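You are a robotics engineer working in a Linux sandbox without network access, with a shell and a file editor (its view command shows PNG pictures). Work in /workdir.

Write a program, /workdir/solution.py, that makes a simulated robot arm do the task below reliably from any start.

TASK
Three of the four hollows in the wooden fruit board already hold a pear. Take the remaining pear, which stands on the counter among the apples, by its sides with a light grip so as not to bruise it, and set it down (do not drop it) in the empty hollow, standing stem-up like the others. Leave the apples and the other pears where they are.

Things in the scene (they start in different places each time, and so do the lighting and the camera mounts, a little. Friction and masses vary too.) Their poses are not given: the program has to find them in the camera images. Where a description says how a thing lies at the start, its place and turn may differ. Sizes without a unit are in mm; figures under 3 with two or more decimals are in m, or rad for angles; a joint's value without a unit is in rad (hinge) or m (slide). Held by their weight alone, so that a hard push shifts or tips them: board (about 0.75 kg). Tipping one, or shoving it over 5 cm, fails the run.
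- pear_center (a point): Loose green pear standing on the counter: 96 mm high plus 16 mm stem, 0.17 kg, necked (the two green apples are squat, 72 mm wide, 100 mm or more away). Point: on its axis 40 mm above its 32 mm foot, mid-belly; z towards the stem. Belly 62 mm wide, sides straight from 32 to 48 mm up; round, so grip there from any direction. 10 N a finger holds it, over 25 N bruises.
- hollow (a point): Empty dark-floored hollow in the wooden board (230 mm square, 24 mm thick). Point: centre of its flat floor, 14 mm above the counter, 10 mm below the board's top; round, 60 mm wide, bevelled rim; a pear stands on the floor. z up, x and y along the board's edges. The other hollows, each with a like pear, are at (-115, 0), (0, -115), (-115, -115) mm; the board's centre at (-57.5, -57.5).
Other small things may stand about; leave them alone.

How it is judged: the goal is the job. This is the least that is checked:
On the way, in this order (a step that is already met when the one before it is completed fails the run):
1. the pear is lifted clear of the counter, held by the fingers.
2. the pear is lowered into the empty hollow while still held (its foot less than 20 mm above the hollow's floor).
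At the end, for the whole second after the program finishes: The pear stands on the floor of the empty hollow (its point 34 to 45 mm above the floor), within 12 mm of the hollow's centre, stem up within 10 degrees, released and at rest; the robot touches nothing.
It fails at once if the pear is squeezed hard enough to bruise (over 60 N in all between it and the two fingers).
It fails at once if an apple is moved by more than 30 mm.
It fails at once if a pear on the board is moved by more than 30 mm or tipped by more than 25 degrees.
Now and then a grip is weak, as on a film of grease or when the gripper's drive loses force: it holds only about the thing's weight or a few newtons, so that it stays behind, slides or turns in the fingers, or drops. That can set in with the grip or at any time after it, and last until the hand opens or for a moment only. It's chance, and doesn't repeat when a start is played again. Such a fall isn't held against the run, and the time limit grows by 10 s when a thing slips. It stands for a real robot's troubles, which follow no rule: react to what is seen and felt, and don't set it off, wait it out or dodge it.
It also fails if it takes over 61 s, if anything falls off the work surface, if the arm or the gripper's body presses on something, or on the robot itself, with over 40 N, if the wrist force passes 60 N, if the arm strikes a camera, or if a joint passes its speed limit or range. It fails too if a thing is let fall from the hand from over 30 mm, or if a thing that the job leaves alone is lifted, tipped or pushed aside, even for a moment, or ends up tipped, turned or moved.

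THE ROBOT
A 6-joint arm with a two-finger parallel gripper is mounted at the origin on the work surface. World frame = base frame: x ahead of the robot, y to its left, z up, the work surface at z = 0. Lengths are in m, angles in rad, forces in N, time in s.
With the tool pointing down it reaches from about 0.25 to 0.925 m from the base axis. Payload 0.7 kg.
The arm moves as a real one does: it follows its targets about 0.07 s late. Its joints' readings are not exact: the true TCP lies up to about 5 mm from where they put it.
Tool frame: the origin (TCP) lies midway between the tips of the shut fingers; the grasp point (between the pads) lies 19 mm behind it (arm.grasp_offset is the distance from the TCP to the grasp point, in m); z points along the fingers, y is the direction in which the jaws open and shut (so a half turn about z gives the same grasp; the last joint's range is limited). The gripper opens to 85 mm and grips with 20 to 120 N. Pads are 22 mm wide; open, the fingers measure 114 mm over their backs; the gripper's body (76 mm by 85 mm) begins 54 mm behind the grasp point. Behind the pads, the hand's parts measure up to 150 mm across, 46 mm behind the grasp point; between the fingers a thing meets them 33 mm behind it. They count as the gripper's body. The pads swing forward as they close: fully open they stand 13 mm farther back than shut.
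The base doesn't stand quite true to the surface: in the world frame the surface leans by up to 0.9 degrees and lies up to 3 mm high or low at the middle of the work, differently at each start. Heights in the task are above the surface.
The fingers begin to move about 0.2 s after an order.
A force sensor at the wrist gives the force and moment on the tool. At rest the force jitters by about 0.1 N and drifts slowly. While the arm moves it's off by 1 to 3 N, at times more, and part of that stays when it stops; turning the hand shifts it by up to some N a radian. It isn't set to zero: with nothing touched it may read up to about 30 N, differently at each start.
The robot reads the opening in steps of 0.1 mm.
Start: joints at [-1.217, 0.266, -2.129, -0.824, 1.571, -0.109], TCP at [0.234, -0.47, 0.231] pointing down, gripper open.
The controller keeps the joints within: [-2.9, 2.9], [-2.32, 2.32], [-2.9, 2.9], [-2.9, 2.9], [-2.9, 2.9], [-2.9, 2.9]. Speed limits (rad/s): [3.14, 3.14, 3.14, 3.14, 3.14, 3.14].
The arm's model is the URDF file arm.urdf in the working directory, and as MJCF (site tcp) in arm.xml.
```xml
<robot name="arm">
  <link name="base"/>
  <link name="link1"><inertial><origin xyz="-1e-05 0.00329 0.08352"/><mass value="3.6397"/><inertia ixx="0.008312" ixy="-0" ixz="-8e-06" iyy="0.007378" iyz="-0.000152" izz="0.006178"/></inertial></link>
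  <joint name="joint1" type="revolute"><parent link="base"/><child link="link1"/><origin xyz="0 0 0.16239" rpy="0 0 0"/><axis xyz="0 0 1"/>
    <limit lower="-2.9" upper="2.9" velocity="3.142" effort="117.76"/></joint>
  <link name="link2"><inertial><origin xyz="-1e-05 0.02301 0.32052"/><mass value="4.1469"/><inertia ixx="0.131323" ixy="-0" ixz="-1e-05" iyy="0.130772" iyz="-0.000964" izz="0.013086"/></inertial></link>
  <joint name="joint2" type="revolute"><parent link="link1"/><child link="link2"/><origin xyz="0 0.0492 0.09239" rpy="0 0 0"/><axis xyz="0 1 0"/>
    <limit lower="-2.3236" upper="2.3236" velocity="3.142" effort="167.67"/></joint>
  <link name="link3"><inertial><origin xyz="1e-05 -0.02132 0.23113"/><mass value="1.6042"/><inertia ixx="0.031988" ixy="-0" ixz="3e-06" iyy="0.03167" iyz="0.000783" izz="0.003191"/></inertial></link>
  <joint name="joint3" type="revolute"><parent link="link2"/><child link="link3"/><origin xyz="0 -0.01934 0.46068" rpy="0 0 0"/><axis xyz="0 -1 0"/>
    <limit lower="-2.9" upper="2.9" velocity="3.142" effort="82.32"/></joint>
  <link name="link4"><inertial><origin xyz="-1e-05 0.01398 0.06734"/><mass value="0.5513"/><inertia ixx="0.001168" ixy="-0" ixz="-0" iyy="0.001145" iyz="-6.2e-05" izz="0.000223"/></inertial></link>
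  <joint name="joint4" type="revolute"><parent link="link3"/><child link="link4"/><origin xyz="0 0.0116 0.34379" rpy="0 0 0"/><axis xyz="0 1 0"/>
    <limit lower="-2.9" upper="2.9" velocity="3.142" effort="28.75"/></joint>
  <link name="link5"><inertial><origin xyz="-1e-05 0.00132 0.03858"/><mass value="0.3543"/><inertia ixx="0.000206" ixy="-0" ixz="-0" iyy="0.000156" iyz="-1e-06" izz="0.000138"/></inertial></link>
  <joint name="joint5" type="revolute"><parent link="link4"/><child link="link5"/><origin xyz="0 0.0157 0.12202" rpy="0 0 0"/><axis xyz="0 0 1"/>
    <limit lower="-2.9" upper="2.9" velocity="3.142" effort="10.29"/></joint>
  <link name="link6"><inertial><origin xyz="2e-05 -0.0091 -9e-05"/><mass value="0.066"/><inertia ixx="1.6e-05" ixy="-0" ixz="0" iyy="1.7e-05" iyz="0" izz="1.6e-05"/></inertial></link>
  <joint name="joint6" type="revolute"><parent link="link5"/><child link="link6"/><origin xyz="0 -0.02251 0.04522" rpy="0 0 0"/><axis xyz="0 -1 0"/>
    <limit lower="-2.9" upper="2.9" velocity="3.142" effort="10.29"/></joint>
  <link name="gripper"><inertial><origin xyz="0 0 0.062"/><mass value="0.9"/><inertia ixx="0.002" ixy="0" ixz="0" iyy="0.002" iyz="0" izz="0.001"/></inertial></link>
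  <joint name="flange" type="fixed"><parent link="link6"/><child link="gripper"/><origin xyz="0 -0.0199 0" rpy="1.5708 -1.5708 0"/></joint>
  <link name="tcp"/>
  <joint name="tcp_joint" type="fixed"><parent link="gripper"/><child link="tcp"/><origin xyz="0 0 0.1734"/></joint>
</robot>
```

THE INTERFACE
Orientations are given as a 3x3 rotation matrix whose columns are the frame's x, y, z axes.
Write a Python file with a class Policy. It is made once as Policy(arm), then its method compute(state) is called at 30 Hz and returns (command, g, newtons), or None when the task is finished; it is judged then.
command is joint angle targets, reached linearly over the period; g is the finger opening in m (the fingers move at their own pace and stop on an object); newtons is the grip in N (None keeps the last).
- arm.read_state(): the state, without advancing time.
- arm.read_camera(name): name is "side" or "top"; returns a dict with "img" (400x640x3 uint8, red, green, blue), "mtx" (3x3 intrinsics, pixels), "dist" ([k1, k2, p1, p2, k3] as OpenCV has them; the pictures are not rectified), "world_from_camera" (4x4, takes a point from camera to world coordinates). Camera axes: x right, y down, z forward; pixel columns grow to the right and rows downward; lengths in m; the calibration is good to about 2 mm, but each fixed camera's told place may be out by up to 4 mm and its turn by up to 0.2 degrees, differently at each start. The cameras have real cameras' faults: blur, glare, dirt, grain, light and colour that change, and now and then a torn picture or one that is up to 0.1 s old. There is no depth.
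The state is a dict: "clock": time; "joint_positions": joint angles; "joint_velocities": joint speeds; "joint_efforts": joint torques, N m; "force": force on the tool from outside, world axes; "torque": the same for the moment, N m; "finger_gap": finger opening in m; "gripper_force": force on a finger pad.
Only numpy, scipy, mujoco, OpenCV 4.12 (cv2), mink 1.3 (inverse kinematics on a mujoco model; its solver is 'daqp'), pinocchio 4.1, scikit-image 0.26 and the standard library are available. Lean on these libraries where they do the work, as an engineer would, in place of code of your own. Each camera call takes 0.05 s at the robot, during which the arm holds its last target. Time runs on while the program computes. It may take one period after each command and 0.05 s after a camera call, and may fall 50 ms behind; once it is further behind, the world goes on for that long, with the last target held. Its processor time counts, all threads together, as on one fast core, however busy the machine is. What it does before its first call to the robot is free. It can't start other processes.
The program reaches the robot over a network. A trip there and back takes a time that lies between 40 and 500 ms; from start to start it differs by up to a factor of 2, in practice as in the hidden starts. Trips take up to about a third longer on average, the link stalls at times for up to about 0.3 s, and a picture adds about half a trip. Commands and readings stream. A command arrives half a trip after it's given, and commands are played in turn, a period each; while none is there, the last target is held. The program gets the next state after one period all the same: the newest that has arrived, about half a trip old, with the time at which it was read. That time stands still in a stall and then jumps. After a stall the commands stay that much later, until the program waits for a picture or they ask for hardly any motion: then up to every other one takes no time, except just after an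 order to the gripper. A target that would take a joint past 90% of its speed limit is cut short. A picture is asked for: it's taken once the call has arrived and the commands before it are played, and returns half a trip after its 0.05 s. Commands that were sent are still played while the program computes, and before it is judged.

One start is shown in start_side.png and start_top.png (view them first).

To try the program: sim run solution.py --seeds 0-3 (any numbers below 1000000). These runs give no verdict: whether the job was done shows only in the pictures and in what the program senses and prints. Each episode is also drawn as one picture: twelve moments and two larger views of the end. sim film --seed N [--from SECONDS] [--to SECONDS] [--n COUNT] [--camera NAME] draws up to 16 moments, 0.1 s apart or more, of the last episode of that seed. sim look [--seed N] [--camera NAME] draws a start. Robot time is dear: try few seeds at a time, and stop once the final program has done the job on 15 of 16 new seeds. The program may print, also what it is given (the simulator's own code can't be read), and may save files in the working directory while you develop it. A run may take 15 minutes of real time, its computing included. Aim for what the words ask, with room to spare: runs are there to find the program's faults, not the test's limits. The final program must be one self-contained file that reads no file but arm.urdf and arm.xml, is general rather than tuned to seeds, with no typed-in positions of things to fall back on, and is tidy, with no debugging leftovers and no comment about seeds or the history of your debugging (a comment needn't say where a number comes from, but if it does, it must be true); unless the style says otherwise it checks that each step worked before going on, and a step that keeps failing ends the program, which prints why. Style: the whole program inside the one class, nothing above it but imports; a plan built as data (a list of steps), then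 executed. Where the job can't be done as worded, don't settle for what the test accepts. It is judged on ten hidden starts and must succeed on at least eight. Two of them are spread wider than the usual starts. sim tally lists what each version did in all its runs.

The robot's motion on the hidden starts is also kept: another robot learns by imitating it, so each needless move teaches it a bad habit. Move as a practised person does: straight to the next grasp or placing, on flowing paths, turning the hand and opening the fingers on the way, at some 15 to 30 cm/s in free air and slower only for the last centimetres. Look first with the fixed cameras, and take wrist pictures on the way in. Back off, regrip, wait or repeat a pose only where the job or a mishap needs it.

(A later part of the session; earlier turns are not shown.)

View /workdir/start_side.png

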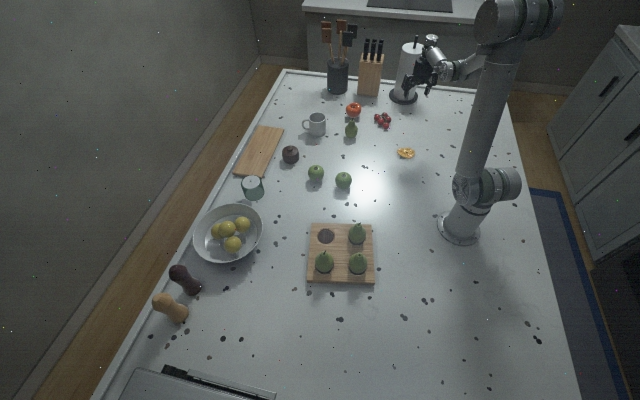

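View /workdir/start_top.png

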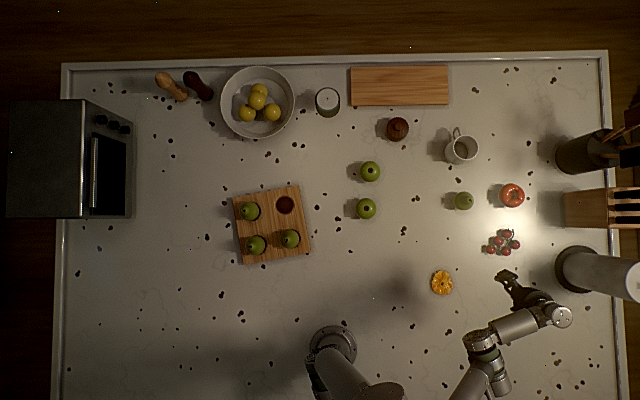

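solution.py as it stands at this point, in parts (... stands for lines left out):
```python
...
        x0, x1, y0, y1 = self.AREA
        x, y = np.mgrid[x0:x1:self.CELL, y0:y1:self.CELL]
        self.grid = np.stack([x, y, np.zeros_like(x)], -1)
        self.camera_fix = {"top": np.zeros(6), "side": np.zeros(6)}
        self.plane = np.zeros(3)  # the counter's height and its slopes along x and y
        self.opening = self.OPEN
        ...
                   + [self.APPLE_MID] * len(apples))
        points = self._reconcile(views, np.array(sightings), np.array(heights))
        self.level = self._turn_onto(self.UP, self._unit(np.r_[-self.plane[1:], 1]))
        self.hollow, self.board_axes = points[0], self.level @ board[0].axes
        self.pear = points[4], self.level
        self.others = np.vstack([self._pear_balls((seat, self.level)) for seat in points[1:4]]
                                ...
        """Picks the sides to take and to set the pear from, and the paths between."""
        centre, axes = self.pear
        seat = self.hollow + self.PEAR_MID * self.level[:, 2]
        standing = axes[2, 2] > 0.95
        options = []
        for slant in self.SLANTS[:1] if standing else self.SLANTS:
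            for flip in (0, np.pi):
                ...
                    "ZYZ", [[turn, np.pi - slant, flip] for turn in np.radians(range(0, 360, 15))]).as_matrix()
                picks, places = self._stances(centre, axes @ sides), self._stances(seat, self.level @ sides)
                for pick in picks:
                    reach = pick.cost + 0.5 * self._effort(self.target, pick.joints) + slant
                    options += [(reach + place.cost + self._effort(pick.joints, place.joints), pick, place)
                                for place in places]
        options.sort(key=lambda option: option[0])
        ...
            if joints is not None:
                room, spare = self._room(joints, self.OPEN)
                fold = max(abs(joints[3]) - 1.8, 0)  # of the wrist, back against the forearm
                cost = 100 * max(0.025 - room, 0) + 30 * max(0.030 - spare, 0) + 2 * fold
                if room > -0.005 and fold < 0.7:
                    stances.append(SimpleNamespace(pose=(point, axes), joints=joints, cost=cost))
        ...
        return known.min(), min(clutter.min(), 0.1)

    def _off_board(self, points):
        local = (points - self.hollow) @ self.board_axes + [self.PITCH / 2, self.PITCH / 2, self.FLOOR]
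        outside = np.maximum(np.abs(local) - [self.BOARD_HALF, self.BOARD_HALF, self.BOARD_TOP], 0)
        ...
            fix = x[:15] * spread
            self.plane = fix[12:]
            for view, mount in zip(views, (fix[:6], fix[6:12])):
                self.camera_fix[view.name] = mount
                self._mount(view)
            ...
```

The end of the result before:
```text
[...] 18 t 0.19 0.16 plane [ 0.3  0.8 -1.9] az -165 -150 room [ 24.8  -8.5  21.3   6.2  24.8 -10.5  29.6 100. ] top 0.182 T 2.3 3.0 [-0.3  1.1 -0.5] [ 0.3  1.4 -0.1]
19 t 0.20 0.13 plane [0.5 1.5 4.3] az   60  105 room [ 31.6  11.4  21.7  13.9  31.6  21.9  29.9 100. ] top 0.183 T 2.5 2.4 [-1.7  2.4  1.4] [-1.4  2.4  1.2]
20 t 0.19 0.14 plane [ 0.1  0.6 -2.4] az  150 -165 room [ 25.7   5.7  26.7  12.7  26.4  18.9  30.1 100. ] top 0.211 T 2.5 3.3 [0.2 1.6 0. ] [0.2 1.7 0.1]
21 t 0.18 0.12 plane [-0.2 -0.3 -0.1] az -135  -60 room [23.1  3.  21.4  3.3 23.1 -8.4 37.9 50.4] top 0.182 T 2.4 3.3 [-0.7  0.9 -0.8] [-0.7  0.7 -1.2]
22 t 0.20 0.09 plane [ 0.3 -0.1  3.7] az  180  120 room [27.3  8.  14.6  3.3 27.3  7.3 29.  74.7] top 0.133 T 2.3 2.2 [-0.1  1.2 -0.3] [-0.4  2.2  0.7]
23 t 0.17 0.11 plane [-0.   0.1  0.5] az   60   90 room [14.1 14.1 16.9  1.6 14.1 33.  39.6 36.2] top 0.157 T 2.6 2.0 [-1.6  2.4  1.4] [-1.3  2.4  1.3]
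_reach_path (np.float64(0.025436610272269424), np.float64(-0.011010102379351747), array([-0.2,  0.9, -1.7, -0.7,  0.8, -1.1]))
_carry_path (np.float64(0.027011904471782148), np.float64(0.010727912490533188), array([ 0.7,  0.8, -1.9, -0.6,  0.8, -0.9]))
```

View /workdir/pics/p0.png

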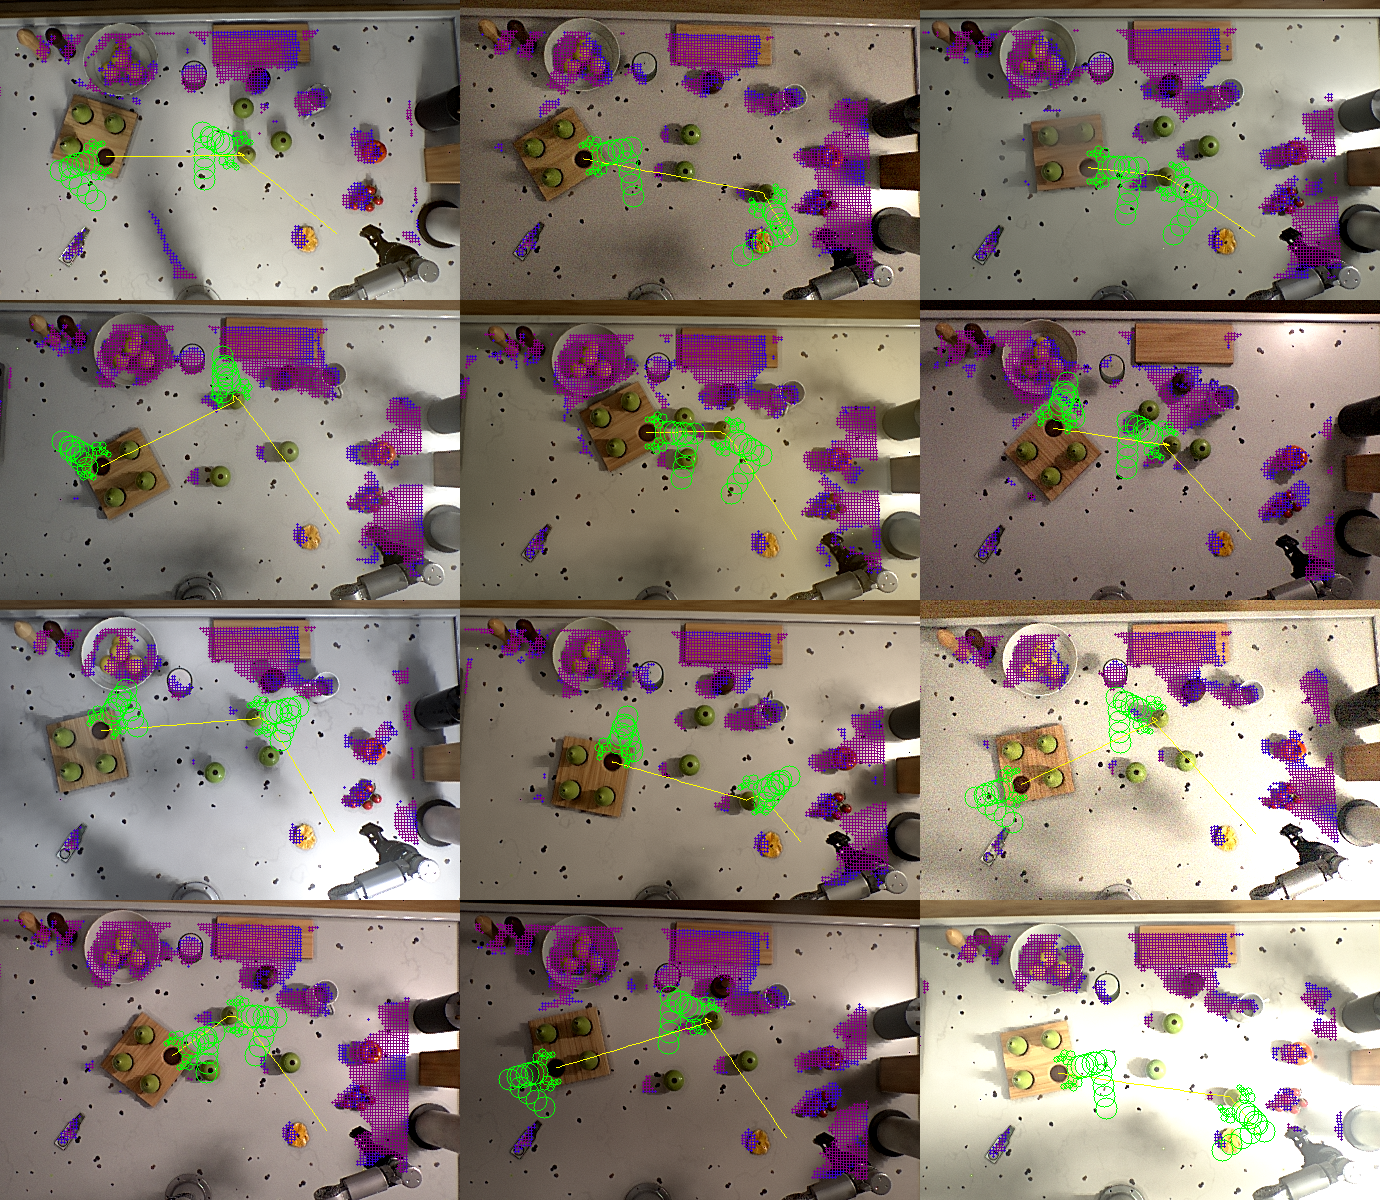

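```bash
cd /workdir; python - <<'E'
s=open('solution.py').read()
s=s.replace("cost = 100 * max(0.025 - room, 0)","cost = 120 * max(0.028 - room, 0)")
s=s.replace('''                    reach = pick.cost + 0.5 * self._effort(self.target, pick.joints) + slant
''','''                    detour = np.linalg.norm(centre + 0.12 * self._way_out(pick.pose[1]) - start)
                    reach = pick.cost + 0.5 * self._effort(self.target, pick.joints) + 5 * detour + slant
''')
s=s.replace('''        standing = axes[2, 2] > 0.95
''','''        start, standing = self._hand(self.target)[0], axes[2, 2] > 0.95
''')
open('solution.py','w').write(s)
E
mkdir -p logs; cat > dev/wrap.txt <<'E'

import pickle, os, time
Base = Policy
class Policy(Base):
    DROP = None
    def __init__(s, arm):
        super().__init__(arm); s.log=[]; s.shots=[]; s.step=None; s.n=0; s.dropped=0; s.t0=time.time()
        class A:
            grasp_offset=arm.grasp_offset
            read_state=staticmethod(arm.read_state)
            @staticmethod
            def read_camera(n):
                p=arm.read_camera(n); s.shots.append((s.step,n,p,s.target.copy(),s.state['finger_gap'])); return p
        s.arm=A
        for n in set(s.PLAN+s.RECOVERY):
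            def w(f=getattr(s,'_'+n),n=n):
                s.step=n; s.n=0; s.marks.append('%s %.1f'%(n,s.state['clock'])); return f()
            setattr(s,'_'+n,w)
        s.marks=[]
    def _fit_pear(s, views, guesses, *a):
        f=super()._fit_pear(views,guesses,*a)
        seat=s.hollow+s.PEAR_MID*s.level[:,2]
        print('  fit',s.step,len(guesses),'match %.2f n %d lean %.0f'%(f.match,f.points,s._lean(f.axes)),'from seat',np.round((f.centre-seat)*1e3,1))
        s.fits=getattr(s,'fits',[])+[(len(s.shots),f.centre,f.axes)]
        return f
    def compute(s, st):
        r=super().compute(st); s.n+=1
        if r is not None and s.DROP is not None and s.step=='carry' and s.dropped<s.DROP[1] and s.n>s.DROP[0]:
            r=(r[0],0.068,r[2]); s.dropped+=1
        s.log.append((s.step,st,r))
        if r is None:
            print(' | '.join(s.marks),'end %.1f'%st['clock'])
            fn='/workdir/logs/r%d_%d.pkl'%(s.t0,os.getpid()); print(fn)
            pickle.dump(dict(log=s.log,shots=s.shots,fits=getattr(s,'fits',[]),vars={k:v for k,v in vars(s).items() if k in('hollow','level','place','in_hand','camera_fix','plane','others','board_axes','pear')}),open(fn,'wb'))
        return r
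E
cat solution.py dev/wrap.txt > dev/run.py; sim run dev/run.py --seeds 0-2
```

```text
seed 0: ran (33.51 s, 1.06 s of it while the program computed)
  peaks (forces smoothed over 0.04 s; joint_speed as a share of its limit): {'wrist_N': 28.71, 'joint_speed': 0.42}
  printed:
      fit line_up 1 match 0.92 n 48 lean 1 from seat [ 2.4  2.4 19.2]
      fit inspect 1 match 0.69 n 96 lean 14 from seat [ 1.2 -0.6 -9.7]
    9.1 s, inspect: the pear is 1 mm off the centre and leans 14 degrees
      fit find_pear 17 match 0.78 n 96 lean 1 from seat [ 0.9 -0.9 -0.4]
      fit find_pear 17 match 0.78 n 96 lean 1 from seat [ 1.  -0.8  0.1]
      fit line_up 1 match 0.87 n 49 lean 3 from seat [ 2.2  2.3 17.5]
      fit inspect 1 match 0.67 n 96 lean 14 from seat [ 1.6 -0.9 -9.8]
    16.4 s, inspect: the pear is 2 mm off the centre and leans 14 degrees
      fit find_pear 17 match 0.79 n 96 lean 1 from seat [ 1.1 -1.4 -0.5]
      fit find_pear 17 match 0.78 n 96 lean 1 from seat [ 1.  -1.1 -0.9]
      fit line_up 1 match 0.90 n 49 lean 2 from seat [ 2.4  2.1 18.4]
      fit inspect 1 match 0.69 n 96 lean 12 from seat [ 1.5 -0.8 -9. ]
    23.8 s, inspect: the pear is 2 mm off the centre and leans 12 degrees
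      fit find_pear 17 match 0.77 n 96 lean 15 from seat [ 1.3 -0.1 -0.4]
      fit find_pear 17 match 0.82 n 96 lean 1 from seat [ 0.9 -0.9  0.3]
      fit line_up 1 match 0.89 n 49 lean 2 from seat [ 2.1  2.7 17.9]
      fit inspect 1 match 0.71 n 96 lean 3 from seat [ 2.3 -1.2 -2. ]
    The pear stands in the hollow.
    survey 0.0 | choose_grasp 0.4 | reach 0.4 | grip 2.9 | carry 3.3 | line_up 5.4 | set_down 5.9 | release 7.3 | withdraw 7.7 | inspect 8.6 | let_go 9.1 | find_pear 9.1 | choose_grasp 10.0 | reach 10.0 | grip 11.3 | carry 11.8 | line_up 12.8 | set_down 13.3 | release 14.6 | withdraw 15.0 | inspect 16.0 | let_go 16.4 | find_pear 16.4 | choose_grasp 17.4 | reach 17.4 | grip 18.7 | carry 19.2 | line_up 20.1 | set_down 20.7 | release 22.0 | withdraw 22.4 | inspect 23.4 | let_go 23.8 | find_pear 23.8 | choose_grasp 25.0 | reach 25.0 | grip 26.2 | carry 26.8 | line_up 27.7 | set_down 28.4 | release 29.8 | withdraw 30.4 | inspect 31.4 end 31.4
    /workdir/logs/r1799224790_6487.pkl
seed 1: ran (11.07 s, 0.24 s of it while the program computed)
  peaks (forces smoothed over 0.04 s; joint_speed as a share of its limit): {'wrist_N': 11.16, 'joint_speed': 0.29}
  printed:
      fit line_up 1 match 0.89 n 49 lean 6 from seat [ 0.2 -1.3 20.4]
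      fit inspect 1 match 0.87 n 74 lean 5 from seat [0.7 1.5 1.7]
    The pear stands in the hollow.
    survey 0.0 | choose_grasp 0.3 | reach 0.3 | grip 3.1 | carry 3.6 | line_up 6.1 | set_down 6.6 | release 8.0 | withdraw 8.4 | inspect 9.3 end 9.3
    /workdir/logs/r1799224790_6485.pkl
seed 2: ran (11.39 s, 0.28 s of it while the program computed)
  peaks (forces smoothed over 0.04 s; joint_speed as a share of its limit): {'wrist_N': 11.2, 'joint_speed': 0.48}
  printed:
      fit line_up 1 match 0.78 n 52 lean 4 from seat [ 9.1 -1.5 19.8]
      fit inspect 1 match 0.81 n 96 lean 2 from seat [ 0.5 -0.3 -0.2]
    The pear stands in the hollow.
    survey 0.0 | choose_grasp 0.3 | reach 0.3 | grip 2.5 | carry 3.0 | line_up 6.4 | set_down 6.9 | release 8.3 | withdraw 8.6 | inspect 9.6 end 9.6
    /workdir/logs/r1799224790_6486.pkl
seed 0 drawn, picture: /workdir/pics/film_27_0.png
seed 1 drawn, picture: /workdir/pics/film_27_1.png
seed 2 drawn, picture: /workdir/pics/film_27_2.png
3 run
```

View /workdir/pics/film_27_2.png

```bash
cd /workdir; cat > dev/lg.py <<'E'
import pickle,sys,numpy as np
sys.path.insert(0,'.')
from solution import *
np.set_printoptions(precision=1,suppress=True,linewidth=200)
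class A: grasp_offset=.0187
P=Policy(A)
L=pickle.load(open(sys.argv[1],'rb'));t0,t1=map(float,sys.argv[2:4]);k=int(sys.argv[4]) if len(sys.argv)>4 else 1
f0=L['log'][0][1]['force']
for s,st,r in L['log'][::k]:
    if t0<=st['clock']<=t1 and r: print('%-9s %.2f'%(s,st['clock']),P._hand(r[0])[0]*1e3,P._hand(st['joint_positions'])[0]*1e3,'F',st['force']-f0,'gap %.1f %.0f gf %.1f'%(st['finger_gap']*1e3,r[1]*1e3,st['gripper_force']))
E
python dev/lg.py logs/*6487.pkl 2.6 3.8;python dev/lg.py logs/*6487.pkl 3.8 5.9 4; python dev/lg.py logs/*6487.pkl 5.9 8;  python dev/lg.py logs/*6487.pkl 29.2 30.5
cat > dev/sh.py <<'E'
import pickle,sys,numpy as np
sys.path.insert(0,'.')
from solution import *
class A: grasp_offset=.0187
P=Policy(A);tiles=[]
for fn in sys.argv[1:]:
  L=pickle.load(open(fn,'rb'));vars(P).update(L['vars'])
  for n,c,ax in list({f[0]:f for f in L['fits']}.values())[:6]:
    for step,name,p,q,gap in L['shots'][n-2:n]:
        v=P._develop(name,p);w=30
        u=np.clip(P._project(v,c).round().astype(int)-w,0,[579,339]);k=5
        im=p['img'][u[1]:u[1]+2*w,u[0]:u[0]+2*w,::-1].astype(np.float32); im=np.clip(im*110/im.mean(),0,255).astype(np.uint8)
        im=cv2.resize(im,None,fx=k,fy=k,interpolation=cv2.INTER_CUBIC)
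        for x in (P._project(v,P._fruit_outline(v,P.PEAR,c,ax[:,2])[0])-u+.5)*k-.5: cv2.circle(im,tuple(x.round().astype(int)),1,(255,0,255),-1)
        for b in P._robot_balls(q,gap)[:16]:
            cv2.circle(im,tuple(((P._project(v,b[:3])-u+.5)*k).astype(int)),int(k*b[3]*v.mtx[0,0]/((b[:3]-v.eye)@v.axes[:,2])),(255,255,0),1)
        cv2.putText(im,step,(3,14),0,.5,(0,255,255));tiles.append(im)
while len(tiles)%6: tiles.append(0*tiles[0])
cv2.imwrite('pics/s.png',np.vstack([np.hstack(tiles[i:i+6]) for i in range(0,len(tiles),6)]))
E
python dev/sh.py logs/*
```

View /workdir/pics/s.png

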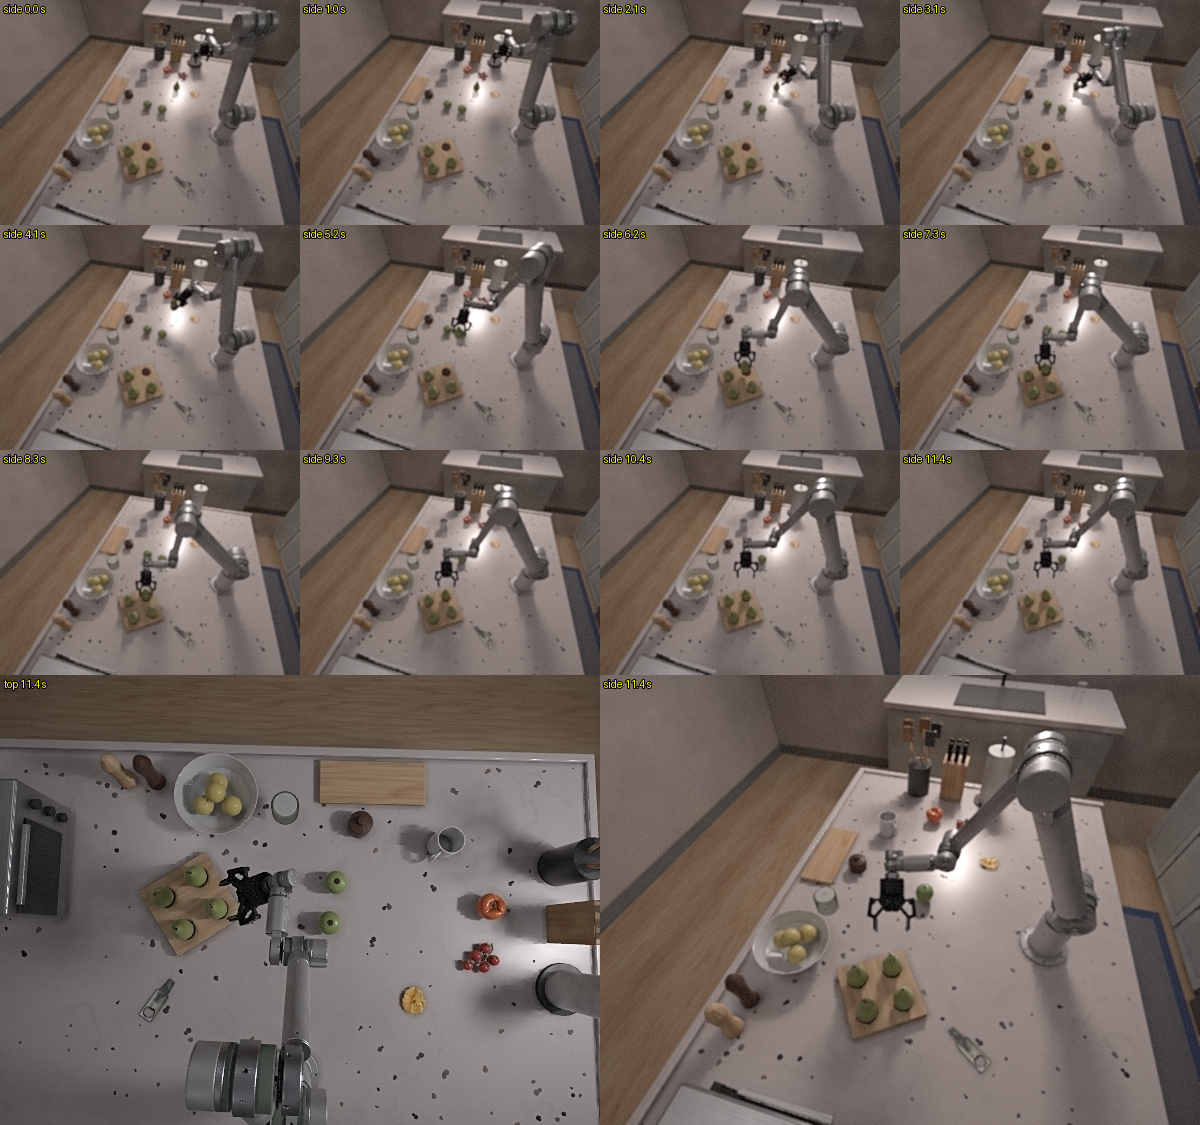

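```text
reach     2.62 [ 433.1 -175.1   43.7] [ 429.8 -184.3   64.2] F [ 0.8 -0.8  0.2] gap 85.0 85 gf 0.0
reach     2.64 [ 433.5 -174.4   41.9] [ 430.6 -183.1   61.3] F [ 0.9 -0.7  0.2] gap 85.0 85 gf 0.0
reach     2.68 [ 433.9 -173.8   40.5] [ 431.6 -181.4   57. ] F [ 0.7 -0.7  0.1] gap 85.0 85 gf 0.0
reach     2.72 [ 434.2 -173.3   39.3] [ 432.4 -180.2   54. ] F [ 1.  -0.1 -0.1] gap 85.0 85 gf 0.0
reach     2.75 [ 434.3 -173.    38.5] [ 433.  -179.1   51.3] F [ 1.  -0.4  0.1] gap 85.0 0 gf 0.0
reach     2.77 [ 434.5 -172.8   38. ] [ 433.5 -178.4   49.6] F [ 1.1 -0.6 -0.1] gap 85.0 0 gf 0.0
reach     2.82 [ 434.5 -172.7   37.8] [ 434.2 -177.4   46.9] F [ 0.9 -0.7  0.5] gap 85.0 0 gf 0.0
grip      2.85 [ 434.5 -172.7   37.8] [ 434.6 -176.6   45.1] F [ 0.9 -1.2  0.9] gap 85.0 0 gf 0.0
grip      2.88 [ 434.5 -172.7   37.8] [ 434.9 -175.9   43.4] F [ 0.9 -1.2  0.7] gap 85.0 0 gf 0.0
grip      2.91 [ 434.5 -172.7   37.8] [ 435.1 -175.3   42.2] F [ 1.1 -1.1  0.5] gap 85.0 0 gf 0.0
grip      2.95 [ 434.5 -172.7   37.8] [ 435.1 -174.5   40.6] F [ 1.  -0.7  0.7] gap 85.0 0 gf 0.0
grip      2.98 [ 434.5 -172.7   37.8] [ 435.1 -174.    39.7] F [ 0.8 -0.9  0.6] gap 85.0 0 gf 0.0
grip      3.02 [ 434.5 -172.7   37.8] [ 435.  -173.7   39.1] F [ 0.6 -1.2  0.8] gap 85.0 0 gf 0.0
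grip      3.05 [ 434.5 -172.7   37.8] [ 435.  -173.5   38.8] F [ 0.8 -0.9  0.6] gap 85.0 0 gf 0.0
grip      3.08 [ 434.5 -172.7   37.8] [ 434.9 -173.4   38.7] F [ 1.1 -0.7  0.5] gap 83.6 0 gf 0.0
grip      3.12 [ 434.5 -172.7   37.8] [ 434.9 -173.4   38.7] F [ 1.  -0.9  0.7] gap 79.5 0 gf 0.0
grip      3.14 [ 434.5 -172.7   37.8] [ 434.9 -173.3   38.6] F [ 1.  -0.9  0.7] gap 76.2 0 gf 0.0
grip      3.18 [ 434.5 -172.7   37.8] [ 434.9 -173.3   38.6] F [ 0.9 -0.9  0.6] gap 70.5 0 gf 0.0
grip      3.22 [ 434.5 -172.7   37.8] [ 434.8 -173.2   38.6] F [ 1.3 -0.9  1.3] gap 65.8 0 gf 0.1
grip      3.25 [ 434.5 -172.7   37.8] [ 434.8 -173.1   38.6] F [-2.1 -4.2  6. ] gap 61.1 0 gf 11.1
grip      3.28 [ 434.5 -172.7   37.8] [ 435.  -173.2   38.7] F [-0.3 -1.2  3.8] gap 60.7 0 gf 21.2
carry     3.32 [ 434.5 -172.7   37.8] [ 435.  -173.2   38.7] F [-0.5 -1.5  4.9] gap 60.7 0 gf 21.3
carry     3.35 [ 434.5 -172.7   38.2] [ 435.  -173.2   38.7] F [-0.6 -1.7  6.5] gap 60.7 0 gf 21.4
carry     3.38 [ 434.5 -172.7   38.9] [ 435.  -173.2   38.7] F [-1.4 -1.5  6.6] gap 60.7 0 gf 21.4
carry     3.42 [ 434.5 -172.6   40.1] [ 435.  -173.1   38.7] F [-1.6 -1.4  7.5] gap 60.7 0 gf 21.5
carry     3.44 [ 434.5 -172.6   42. ] [ 435.  -173.2   38.7] F [-1.8 -1.4  7.7] gap 60.7 0 gf 21.5
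carry     3.48 [ 434.5 -172.6   44.7] [ 435.  -173.1   38.7] F [-1.9 -1.4  7.4] gap 60.7 0 gf 21.5
carry     3.51 [ 434.5 -172.6   48.2] [ 435.  -173.2   38.7] F [-1.9 -1.4  7.2] gap 60.7 0 gf 21.5
carry     3.55 [ 434.6 -172.5   52.5] [ 435.  -173.1   38.7] F [-1.9 -1.4  7.4] gap 60.7 0 gf 21.5
carry     3.58 [ 434.6 -172.4   57.5] [ 435.  -173.1   38.7] F [-1.4 -1.8  7. ] gap 60.7 0 gf 21.5
carry     3.62 [ 434.6 -172.2   63.4] [ 434.8 -173.    38.8] F [ 0.9 -1.4 -1.4] gap 60.7 0 gf 21.9
carry     3.64 [ 434.6 -171.8   70. ] [ 434.4 -172.5   39.1] F [ 0.6 -1.2 -2. ] gap 60.7 0 gf 21.9
carry     3.68 [ 434.7 -171.3   77.3] [ 433.7 -171.8   40.8] F [ 0.6 -0.7 -2. ] gap 60.7 0 gf 21.9
carry     3.72 [ 434.8 -170.6   85.4] [ 433.5 -171.5   43.6] F [ 0.3 -0.8 -2. ] gap 60.7 0 gf 21.9
carry     3.75 [ 434.9 -169.4   93.9] [ 433.4 -171.4   47.5] F [ 0.7 -0.8 -2. ] gap 60.7 0 gf 21.9
carry     3.78 [ 435.1 -167.8  102.8] [ 433.5 -171.3   52.2] F [ 0.8 -1.2 -1.1] gap 60.7 0 gf 21.9
carry     3.84 [ 435.8 -162.3  120.6] [ 433.6 -171.    62.3] F [ 1.2 -0.8 -1.4] gap 60.7 0 gf 21.9
carry     3.98 [ 438.8 -137.4  147.1] [ 432.4 -165.7   95.1] F [-0.4 -0.8 -0.7] gap 60.7 0 gf 21.9
carry     4.12 [ 443.1 -101.7  156.4] [ 434.1 -152.2  130. ] F [ 1.  -2.8  0.3] gap 60.7 0 gf 21.9
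carry     4.25 [447.6 -64.7 158.2] [ 439.7 -123.3  151.5] F [ 0.7 -1.8  0.8] gap 60.7 0 gf 21.9
carry     4.38 [452.1 -27.6 158.3] [445.3 -87.3 157. ] F [-0.5  0.  -0.7] gap 60.7 0 gf 21.9
carry     4.52 [456.5   9.4 156.9] [449.3 -49.6 157. ] F [ 1.1 -0.6 -1.5] gap 60.7 0 gf 21.9
carry     4.65 [460.9  45.8 150.2] [451.7 -11.6 156.9] F [ 1.3 -0.7 -0.8] gap 60.7 0 gf 21.9
carry     4.78 [464.1  71.8 128.4] [454.9  25.5 155. ] F [ 0.3 -1.  -0.5] gap 60.7 0 gf 21.9
carry     4.92 [464.9  78.6 104.4] [462.1  58.7 145.4] F [1.6 0.4 1. ] gap 60.7 0 gf 21.9
carry     5.05 [465.   80.   88.6] [464.6  76.5 119.8] F [ 0.6  0.2 -1.5] gap 60.7 0 gf 21.9
carry     5.18 [465.1  80.3  78.6] [464.3  80.   97.5] F [ 0.4 -1.1 -1.7] gap 60.7 0 gf 21.9
carry     5.31 [465.1  80.3  73.8] [464.6  80.3  84.9] F [ 0.7 -0.8 -1.6] gap 60.7 0 gf 21.9
line_up   5.44 [465.1  80.3  73.3] [464.9  80.3  76.7] F [ 0.4 -0.4 -0.8] gap 60.7 0 gf 21.9
set_down  5.97 [464.9  80.1  73. ] [465.   80.3  73.5] F [ 0.5 -0.4 -0.7] gap 60.7 0 gf 21.9
set_down  6.01 [464.7  79.9  72.4] [465.1  80.3  73.5] F [ 0.5 -0.4 -0.7] gap 60.7 0 gf 21.9
set_down  6.04 [464.4  79.6  71.6] [465.1  80.3  73.5] F [ 0.6 -0.4 -0.7] gap 60.7 0 gf 21.9
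set_down  6.08 [464.1  79.3  70.5] [465.   80.3  73.5] F [ 0.5 -0.4 -0.7] gap 60.7 0 gf 21.9
set_down  6.11 [463.8  79.   69.2] [465.1  80.3  73.5] F [ 0.5 -0.5 -0.6] gap 60.7 0 gf 21.9
set_down  6.13 [463.5  78.7  67.9] [465.1  80.3  73.5] F [ 0.4 -0.4 -0.6] gap 60.7 0 gf 21.9
set_down  6.17 [463.3  78.5  66.6] [465.1  80.3  73.3] F [ 0.4 -0.4 -0.3] gap 60.7 0 gf 21.9
set_down  6.20 [463.2  78.4  65.5] [465.1  80.3  73. ] F [ 0.6 -0.4 -0.3] gap 60.7 0 gf 21.9
set_down  6.23 [463.1  78.3  64.5] [465.   80.4  72.4] F [ 0.5 -0.7 -0.3] gap 60.7 0 gf 21.9
set_down  6.28 [463.   78.2  63.6] [464.6  80.5  71.2] F [ 0.3 -0.4 -0.4] gap 60.7 0 gf 21.9
set_down  6.31 [463.   78.2  62.8] [464.1  80.6  70. ] F [ 0.2 -0.6 -0.7] gap 60.7 0 gf 21.9
set_down  6.33 [462.9  78.1  62. ] [463.8  80.7  69. ] F [ 0.2 -0.5 -0.4] gap 60.7 0 gf 21.9
set_down  6.37 [462.9  78.1  61.3] [463.4  80.8  67.6] F [ 0.3 -0.5 -0.8] gap 60.7 0 gf 21.9
set_down  6.41 [462.8  78.   60.7] [463.   80.9  66.1] F [ 0.5 -0.1 -0.8] gap 60.7 0 gf 21.9
set_down  6.44 [462.8  78.   60.1] [462.8  80.8  64.9] F [ 0.3 -0.1 -1. ] gap 60.7 0 gf 21.9
set_down  6.47 [462.8  78.   59.6] [462.7  80.6  63.8] F [ 0.2 -0.2 -0.7] gap 60.7 0 gf 21.9
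set_down  6.51 [462.8  78.   59.2] [462.7  80.3  62.9] F [-0.1 -0.5 -0.9] gap 60.7 0 gf 21.9
set_down  6.54 [462.8  78.   58.7] [462.6  80.   62.1] F [ 0.3 -0.6 -0.8] gap 60.7 0 gf 21.9
set_down  6.58 [462.8  78.   58.3] [462.6  79.7  61.3] F [ 0.3 -0.5 -0.8] gap 60.7 0 gf 21.9
set_down  6.61 [462.7  77.9  58. ] [462.6  79.4  60.7] F [ 0.4 -0.3 -0.8] gap 60.7 0 gf 21.9
set_down  6.64 [462.7  77.9  57.6] [462.6  79.2  60.1] F [ 0.6 -0.5 -0.6] gap 60.7 0 gf 21.9
set_down  6.67 [462.7  77.9  57.3] [462.6  78.9  59.6] F [ 0.5 -0.4 -0.6] gap 60.7 0 gf 21.9
set_down  6.70 [462.7  77.9  56.9] [462.6  78.8  59.3] F [ 0.8 -0.3 -0.6] gap 60.7 0 gf 21.9
set_down  6.74 [462.7  77.9  56.6] [462.6  78.6  58.8] F [ 0.5 -0.3 -0.7] gap 60.7 0 gf 21.9
set_down  6.78 [462.7  77.9  56.3] [462.6  78.4  58.4] F [ 0.4 -0.4 -0.8] gap 60.7 0 gf 21.9
set_down  6.81 [462.7  77.9  55.9] [462.6  78.3  58.1] F [ 0.5 -0.5 -0.8] gap 60.7 0 gf 21.9
set_down  6.84 [462.7  77.9  55.6] [462.6  78.2  57.7] F [ 0.5 -0.4 -0.7] gap 60.7 0 gf 21.9
set_down  6.88 [462.7  77.9  55.3] [462.6  78.2  57.4] F [ 0.5 -0.4 -0.6] gap 60.7 0 gf 21.9
set_down  6.91 [462.7  77.9  54.9] [462.6  78.1  57.1] F [ 0.3 -0.2 -0.6] gap 60.7 0 gf 21.9
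set_down  6.93 [462.7  77.9  54.6] [462.6  78.1  56.8] F [ 0.5 -0.2 -0.5] gap 60.7 0 gf 21.9
set_down  6.97 [462.7  77.9  54.3] [462.5  78.   56.4] F [ 0.5 -0.3 -0.6] gap 60.7 0 gf 21.9
set_down  7.01 [462.7  77.9  53.9] [462.5  78.   56.1] F [ 0.4 -0.4 -0.6] gap 60.7 0 gf 21.9
set_down  7.03 [462.7  77.9  53.6] [462.5  78.   55.8] F [ 0.6 -0.6 -0.7] gap 60.7 0 gf 21.9
set_down  7.08 [462.7  77.9  53.3] [462.4  78.   55.4] F [ 0.5 -0.3 -0.6] gap 60.7 0 gf 21.9
set_down  7.10 [462.7  77.9  52.9] [462.4  78.   55.1] F [ 0.5 -0.2 -0.6] gap 60.7 0 gf 21.9
set_down  7.13 [462.7  77.9  52.6] [462.4  78.   54.8] F [-0.1 -0.4  0.9] gap 60.7 0 gf 22.0
set_down  7.17 [462.6  77.9  53.3] [462.5  78.   54.7] F [-5.1 -0.9 11.9] gap 60.7 0 gf 22.7
set_down  7.20 [462.6  78.   54. ] [462.7  78.1  54.7] F [-4.  -1.1 12.3] gap 60.7 0 gf 22.6
set_down  7.24 [462.5  78.   54.7] [462.9  78.1  54.7] F [-4.5 -1.6 14.8] gap 60.7 0 gf 22.8
release   7.28 [462.5  78.   54.7] [463.1  78.1  54.7] F [-5.  -2.1 17. ] gap 60.7 85 gf 23.0
release   7.31 [462.5  78.   54.7] [463.3  78.1  54.6] F [-5.4 -2.4 19.4] gap 60.7 85 gf 23.1
release   7.34 [462.5  78.   54.7] [463.4  78.2  54.6] F [-5.  -2.5 19.4] gap 60.7 85 gf 23.1
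release   7.38 [462.5  78.   54.7] [463.4  78.2  54.6] F [-5.  -2.4 19. ] gap 60.7 85 gf 23.1
release   7.41 [462.5  78.   54.7] [463.4  78.2  54.6] F [-5.3 -2.5 18.6] gap 60.7 85 gf 23.1
release   7.44 [462.5  78.   54.7] [463.4  78.2  54.7] F [-5.3 -2.5 18.2] gap 60.7 85 gf 23.1
release   7.47 [462.5  78.   54.7] [463.4  78.2  54.7] F [-5.2 -2.5 18. ] gap 60.7 85 gf 23.1
release   7.51 [462.5  78.   54.7] [463.4  78.2  54.7] F [-5.3 -2.5 18. ] gap 60.7 85 gf 23.1
release   7.53 [462.5  78.   54.7] [463.4  78.2  54.6] F [-5.3 -2.6 18. ] gap 60.7 85 gf 23.1
release   7.57 [462.5  78.   54.7] [463.4  78.2  54.7] F [-5.3 -2.6 18.1] gap 60.7 85 gf 23.1
release   7.61 [462.5  78.   54.7] [463.3  78.1  54.4] F [ 1.7 -1.  -0.5] gap 62.1 85 gf 0.2
release   7.64 [462.5  78.   54.7] [463.1  78.   54.2] F [ 1.5 -0.   1.3] gap 66.4 85 gf 0.0
withdraw  7.67 [462.5  78.   54.8] [463.   78.   54.1] F [ 0.9 -0.2  1. ] gap 71.2 85 gf 0.0
withdraw  7.71 [462.5  77.9  55.1] [462.9  78.   54. ] F [ 0.6 -0.2  0.8] gap 75.6 85 gf 0.0
withdraw  7.74 [462.5  77.6  55.7] [462.7  78.1  53.9] F [ 0.5 -0.3  0.8] gap 80.0 85 gf 0.0
withdraw  7.78 [462.5  77.1  56.8] [462.6  78.1  53.9] F [ 0.5 -0.5  0.9] gap 84.0 85 gf 0.0
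withdraw  7.80 [462.5  76.2  58.6] [462.6  78.1  53.8] F [ 0.7 -0.2  0.9] gap 84.9 85 gf 0.0
withdraw  7.83 [462.5  75.1  61. ] [462.5  78.1  53.8] F [ 0.6 -0.3  1. ] gap 85.0 85 gf 0.0
withdraw  7.87 [462.5  73.5  64.2] [462.4  78.1  53.7] F [ 0.7 -0.4  1. ] gap 85.0 85 gf 0.0
withdraw  7.91 [462.5  71.7  68. ] [462.1  78.1  53.5] F [0.5 0.  0.8] gap 85.0 85 gf 0.0
withdraw  7.93 [462.5  69.5  72.6] [461.9  78.   53.6] F [0.6 0.2 0.5] gap 85.0 85 gf 0.0
withdraw  7.97 [462.5  67.   77.9] [461.5  77.6  54.4] F [ 0.3 -0.3  0.2] gap 85.0 85 gf 0.0
set_down  29.21 [463.   77.6  57.7] [463.2  78.8  62.3] F [ 0.6 -0.7 -0.7] gap 60.5 0 gf 21.9
set_down  29.24 [463.   77.6  57.4] [463.2  78.6  61.7] F [ 0.5 -0.6 -0.8] gap 60.5 0 gf 21.9
set_down  29.27 [463.   77.6  57. ] [463.1  78.4  61.2] F [ 0.5 -0.4 -0.6] gap 60.5 0 gf 21.9
set_down  29.30 [463.   77.6  56.7] [463.1  78.3  60.8] F [ 0.4 -0.4 -0.6] gap 60.5 0 gf 21.9
set_down  29.34 [463.   77.6  56.4] [463.1  78.1  60.3] F [ 0.6 -0.2 -0.5] gap 60.5 0 gf 21.9
set_down  29.38 [463.   77.6  56. ] [463.1  78.   59.9] F [ 0.4 -0.4 -0.6] gap 60.5 0 gf 21.9
set_down  29.41 [463.   77.6  55.7] [463.1  77.9  59.5] F [ 0.4 -0.5 -0.3] gap 60.5 0 gf 21.9
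set_down  29.44 [463.   77.6  55.4] [463.1  77.9  59.2] F [ 0.5 -0.3 -0.6] gap 60.5 0 gf 21.9
set_down  29.47 [463.   77.6  55. ] [463.1  77.8  59. ] F [ 0.5 -0.2 -0.5] gap 60.5 0 gf 21.9
set_down  29.51 [463.   77.6  54.7] [463.1  77.7  58.6] F [ 0.4 -0.1 -0.7] gap 60.5 0 gf 21.9
set_down  29.53 [463.   77.6  54.4] [463.1  77.7  58.3] F [ 0.4  0.  -0.9] gap 60.5 0 gf 21.9
set_down  29.57 [463.   77.6  54. ] [463.1  77.7  57.9] F [ 0.4 -0.3 -0.7] gap 60.5 0 gf 21.9
set_down  29.60 [463.   77.6  53.7] [463.1  77.7  57.7] F [ 0.4 -0.2 -0.8] gap 60.5 0 gf 21.9
set_down  29.63 [463.   77.6  53.4] [463.   77.7  57.3] F [ 0.4 -0.3 -0.9] gap 60.5 0 gf 21.9
set_down  29.68 [463.   77.6  53. ] [463.   77.7  56.9] F [ 0.5 -0.3 -0.8] gap 60.5 0 gf 21.9
set_down  29.71 [463.   77.6  52.7] [463.   77.6  56.6] F [ 0.7 -0.3 -0.8] gap 60.5 0 gf 21.9
set_down  29.74 [463.   77.6  53.9] [462.9  77.7  56.3] F [-1.  -0.2  4.3] gap 60.5 0 gf 22.2
set_down  29.77 [463.   77.6  55.1] [463.1  77.7  56.2] F [-3.7 -1.1 11.4] gap 60.5 0 gf 22.7
set_down  29.81 [462.9  77.7  56.3] [463.2  77.7  56.2] F [-4.2 -1.1 12.9] gap 60.5 0 gf 22.8
release   29.84 [462.9  77.7  56.3] [463.4  77.7  56.2] F [-4.7 -1.8 15.1] gap 60.5 85 gf 23.0
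release   29.88 [462.9  77.7  56.3] [463.5  77.7  56.2] F [-5.  -1.8 17.2] gap 60.5 85 gf 23.1
release   29.91 [462.9  77.7  56.3] [463.7  77.7  56.2] F [-5.4 -2.1 19.3] gap 60.5 85 gf 23.3
release   29.94 [462.9  77.7  56.3] [463.9  77.8  56.1] F [-5.9 -2.3 21.8] gap 60.5 85 gf 23.4
release   29.98 [462.9  77.7  56.3] [464.1  77.8  56.1] F [-6.3 -2.4 24.2] gap 60.5 85 gf 23.6
release   30.01 [462.9  77.7  56.3] [464.3  77.8  56.1] F [-6.8 -2.8 26.5] gap 60.5 85 gf 23.7
release   30.03 [462.9  77.7  56.3] [464.4  77.9  56.1] F [-7.2 -3.1 28.3] gap 60.5 85 gf 23.8
release   30.07 [462.9  77.7  56.3] [464.6  77.9  56.1] F [-6.7 -3.  29.5] gap 60.5 85 gf 23.9
release   30.10 [462.9  77.7  56.3] [464.6  77.9  56.1] F [-6.8 -3.  28.9] gap 60.5 85 gf 23.8
release   30.14 [462.9  77.7  56.3] [464.6  77.9  56.1] F [-4.5 -2.  23. ] gap 60.5 85 gf 23.3
release   30.15 [462.9  77.7  56.3] [464.5  77.8  56.2] F [-2.5 -1.7 19.5] gap 60.5 85 gf 23.0
release   30.15 [462.9  77.7  56.3] [464.5  77.8  56.2] F [-2.5 -1.7 19.5] gap 60.5 85 gf 23.0
release   30.15 [462.9  77.7  56.3] [464.5  77.8  56.2] F [-2.5 -1.7 19.5] gap 60.5 85 gf 23.0
release   30.15 [462.9  77.7  56.3] [464.5  77.8  56.2] F [-2.5 -1.7 19.5] gap 60.5 85 gf 23.0
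release   30.15 [462.9  77.7  56.3] [464.5  77.8  56.2] F [-2.5 -1.7 19.5] gap 60.5 85 gf 23.0
release   30.34 [462.9  77.7  56.3] [464.2  77.7  56.2] F [ 3.9 -0.4  5.7] gap 61.1 85 gf 5.1
release   30.38 [462.9  77.7  56.3] [463.3  77.5  55.3] F [ 0.6 -0.8  0.1] gap 65.2 85 gf 0.0
release   30.41 [462.9  77.7  56.3] [462.9  77.6  55. ] F [ 0.7 -0.5  0.5] gap 69.8 85 gf 0.0
withdraw  30.44 [462.9  77.6  56.3] [462.8  77.6  54.9] F [ 0.7 -0.5  0.9] gap 74.4 85 gf 0.0
withdraw  30.48 [462.9  77.5  56.6] [462.7  77.6  54.9] F [ 0.5 -0.4  0.9] gap 78.7 85 gf 0.0
withdraw  30.50 [462.9  77.2  57.3] [462.6  77.7  54.8] F [ 0.7 -0.2  0.9] gap 82.0 85 gf 0.0
```

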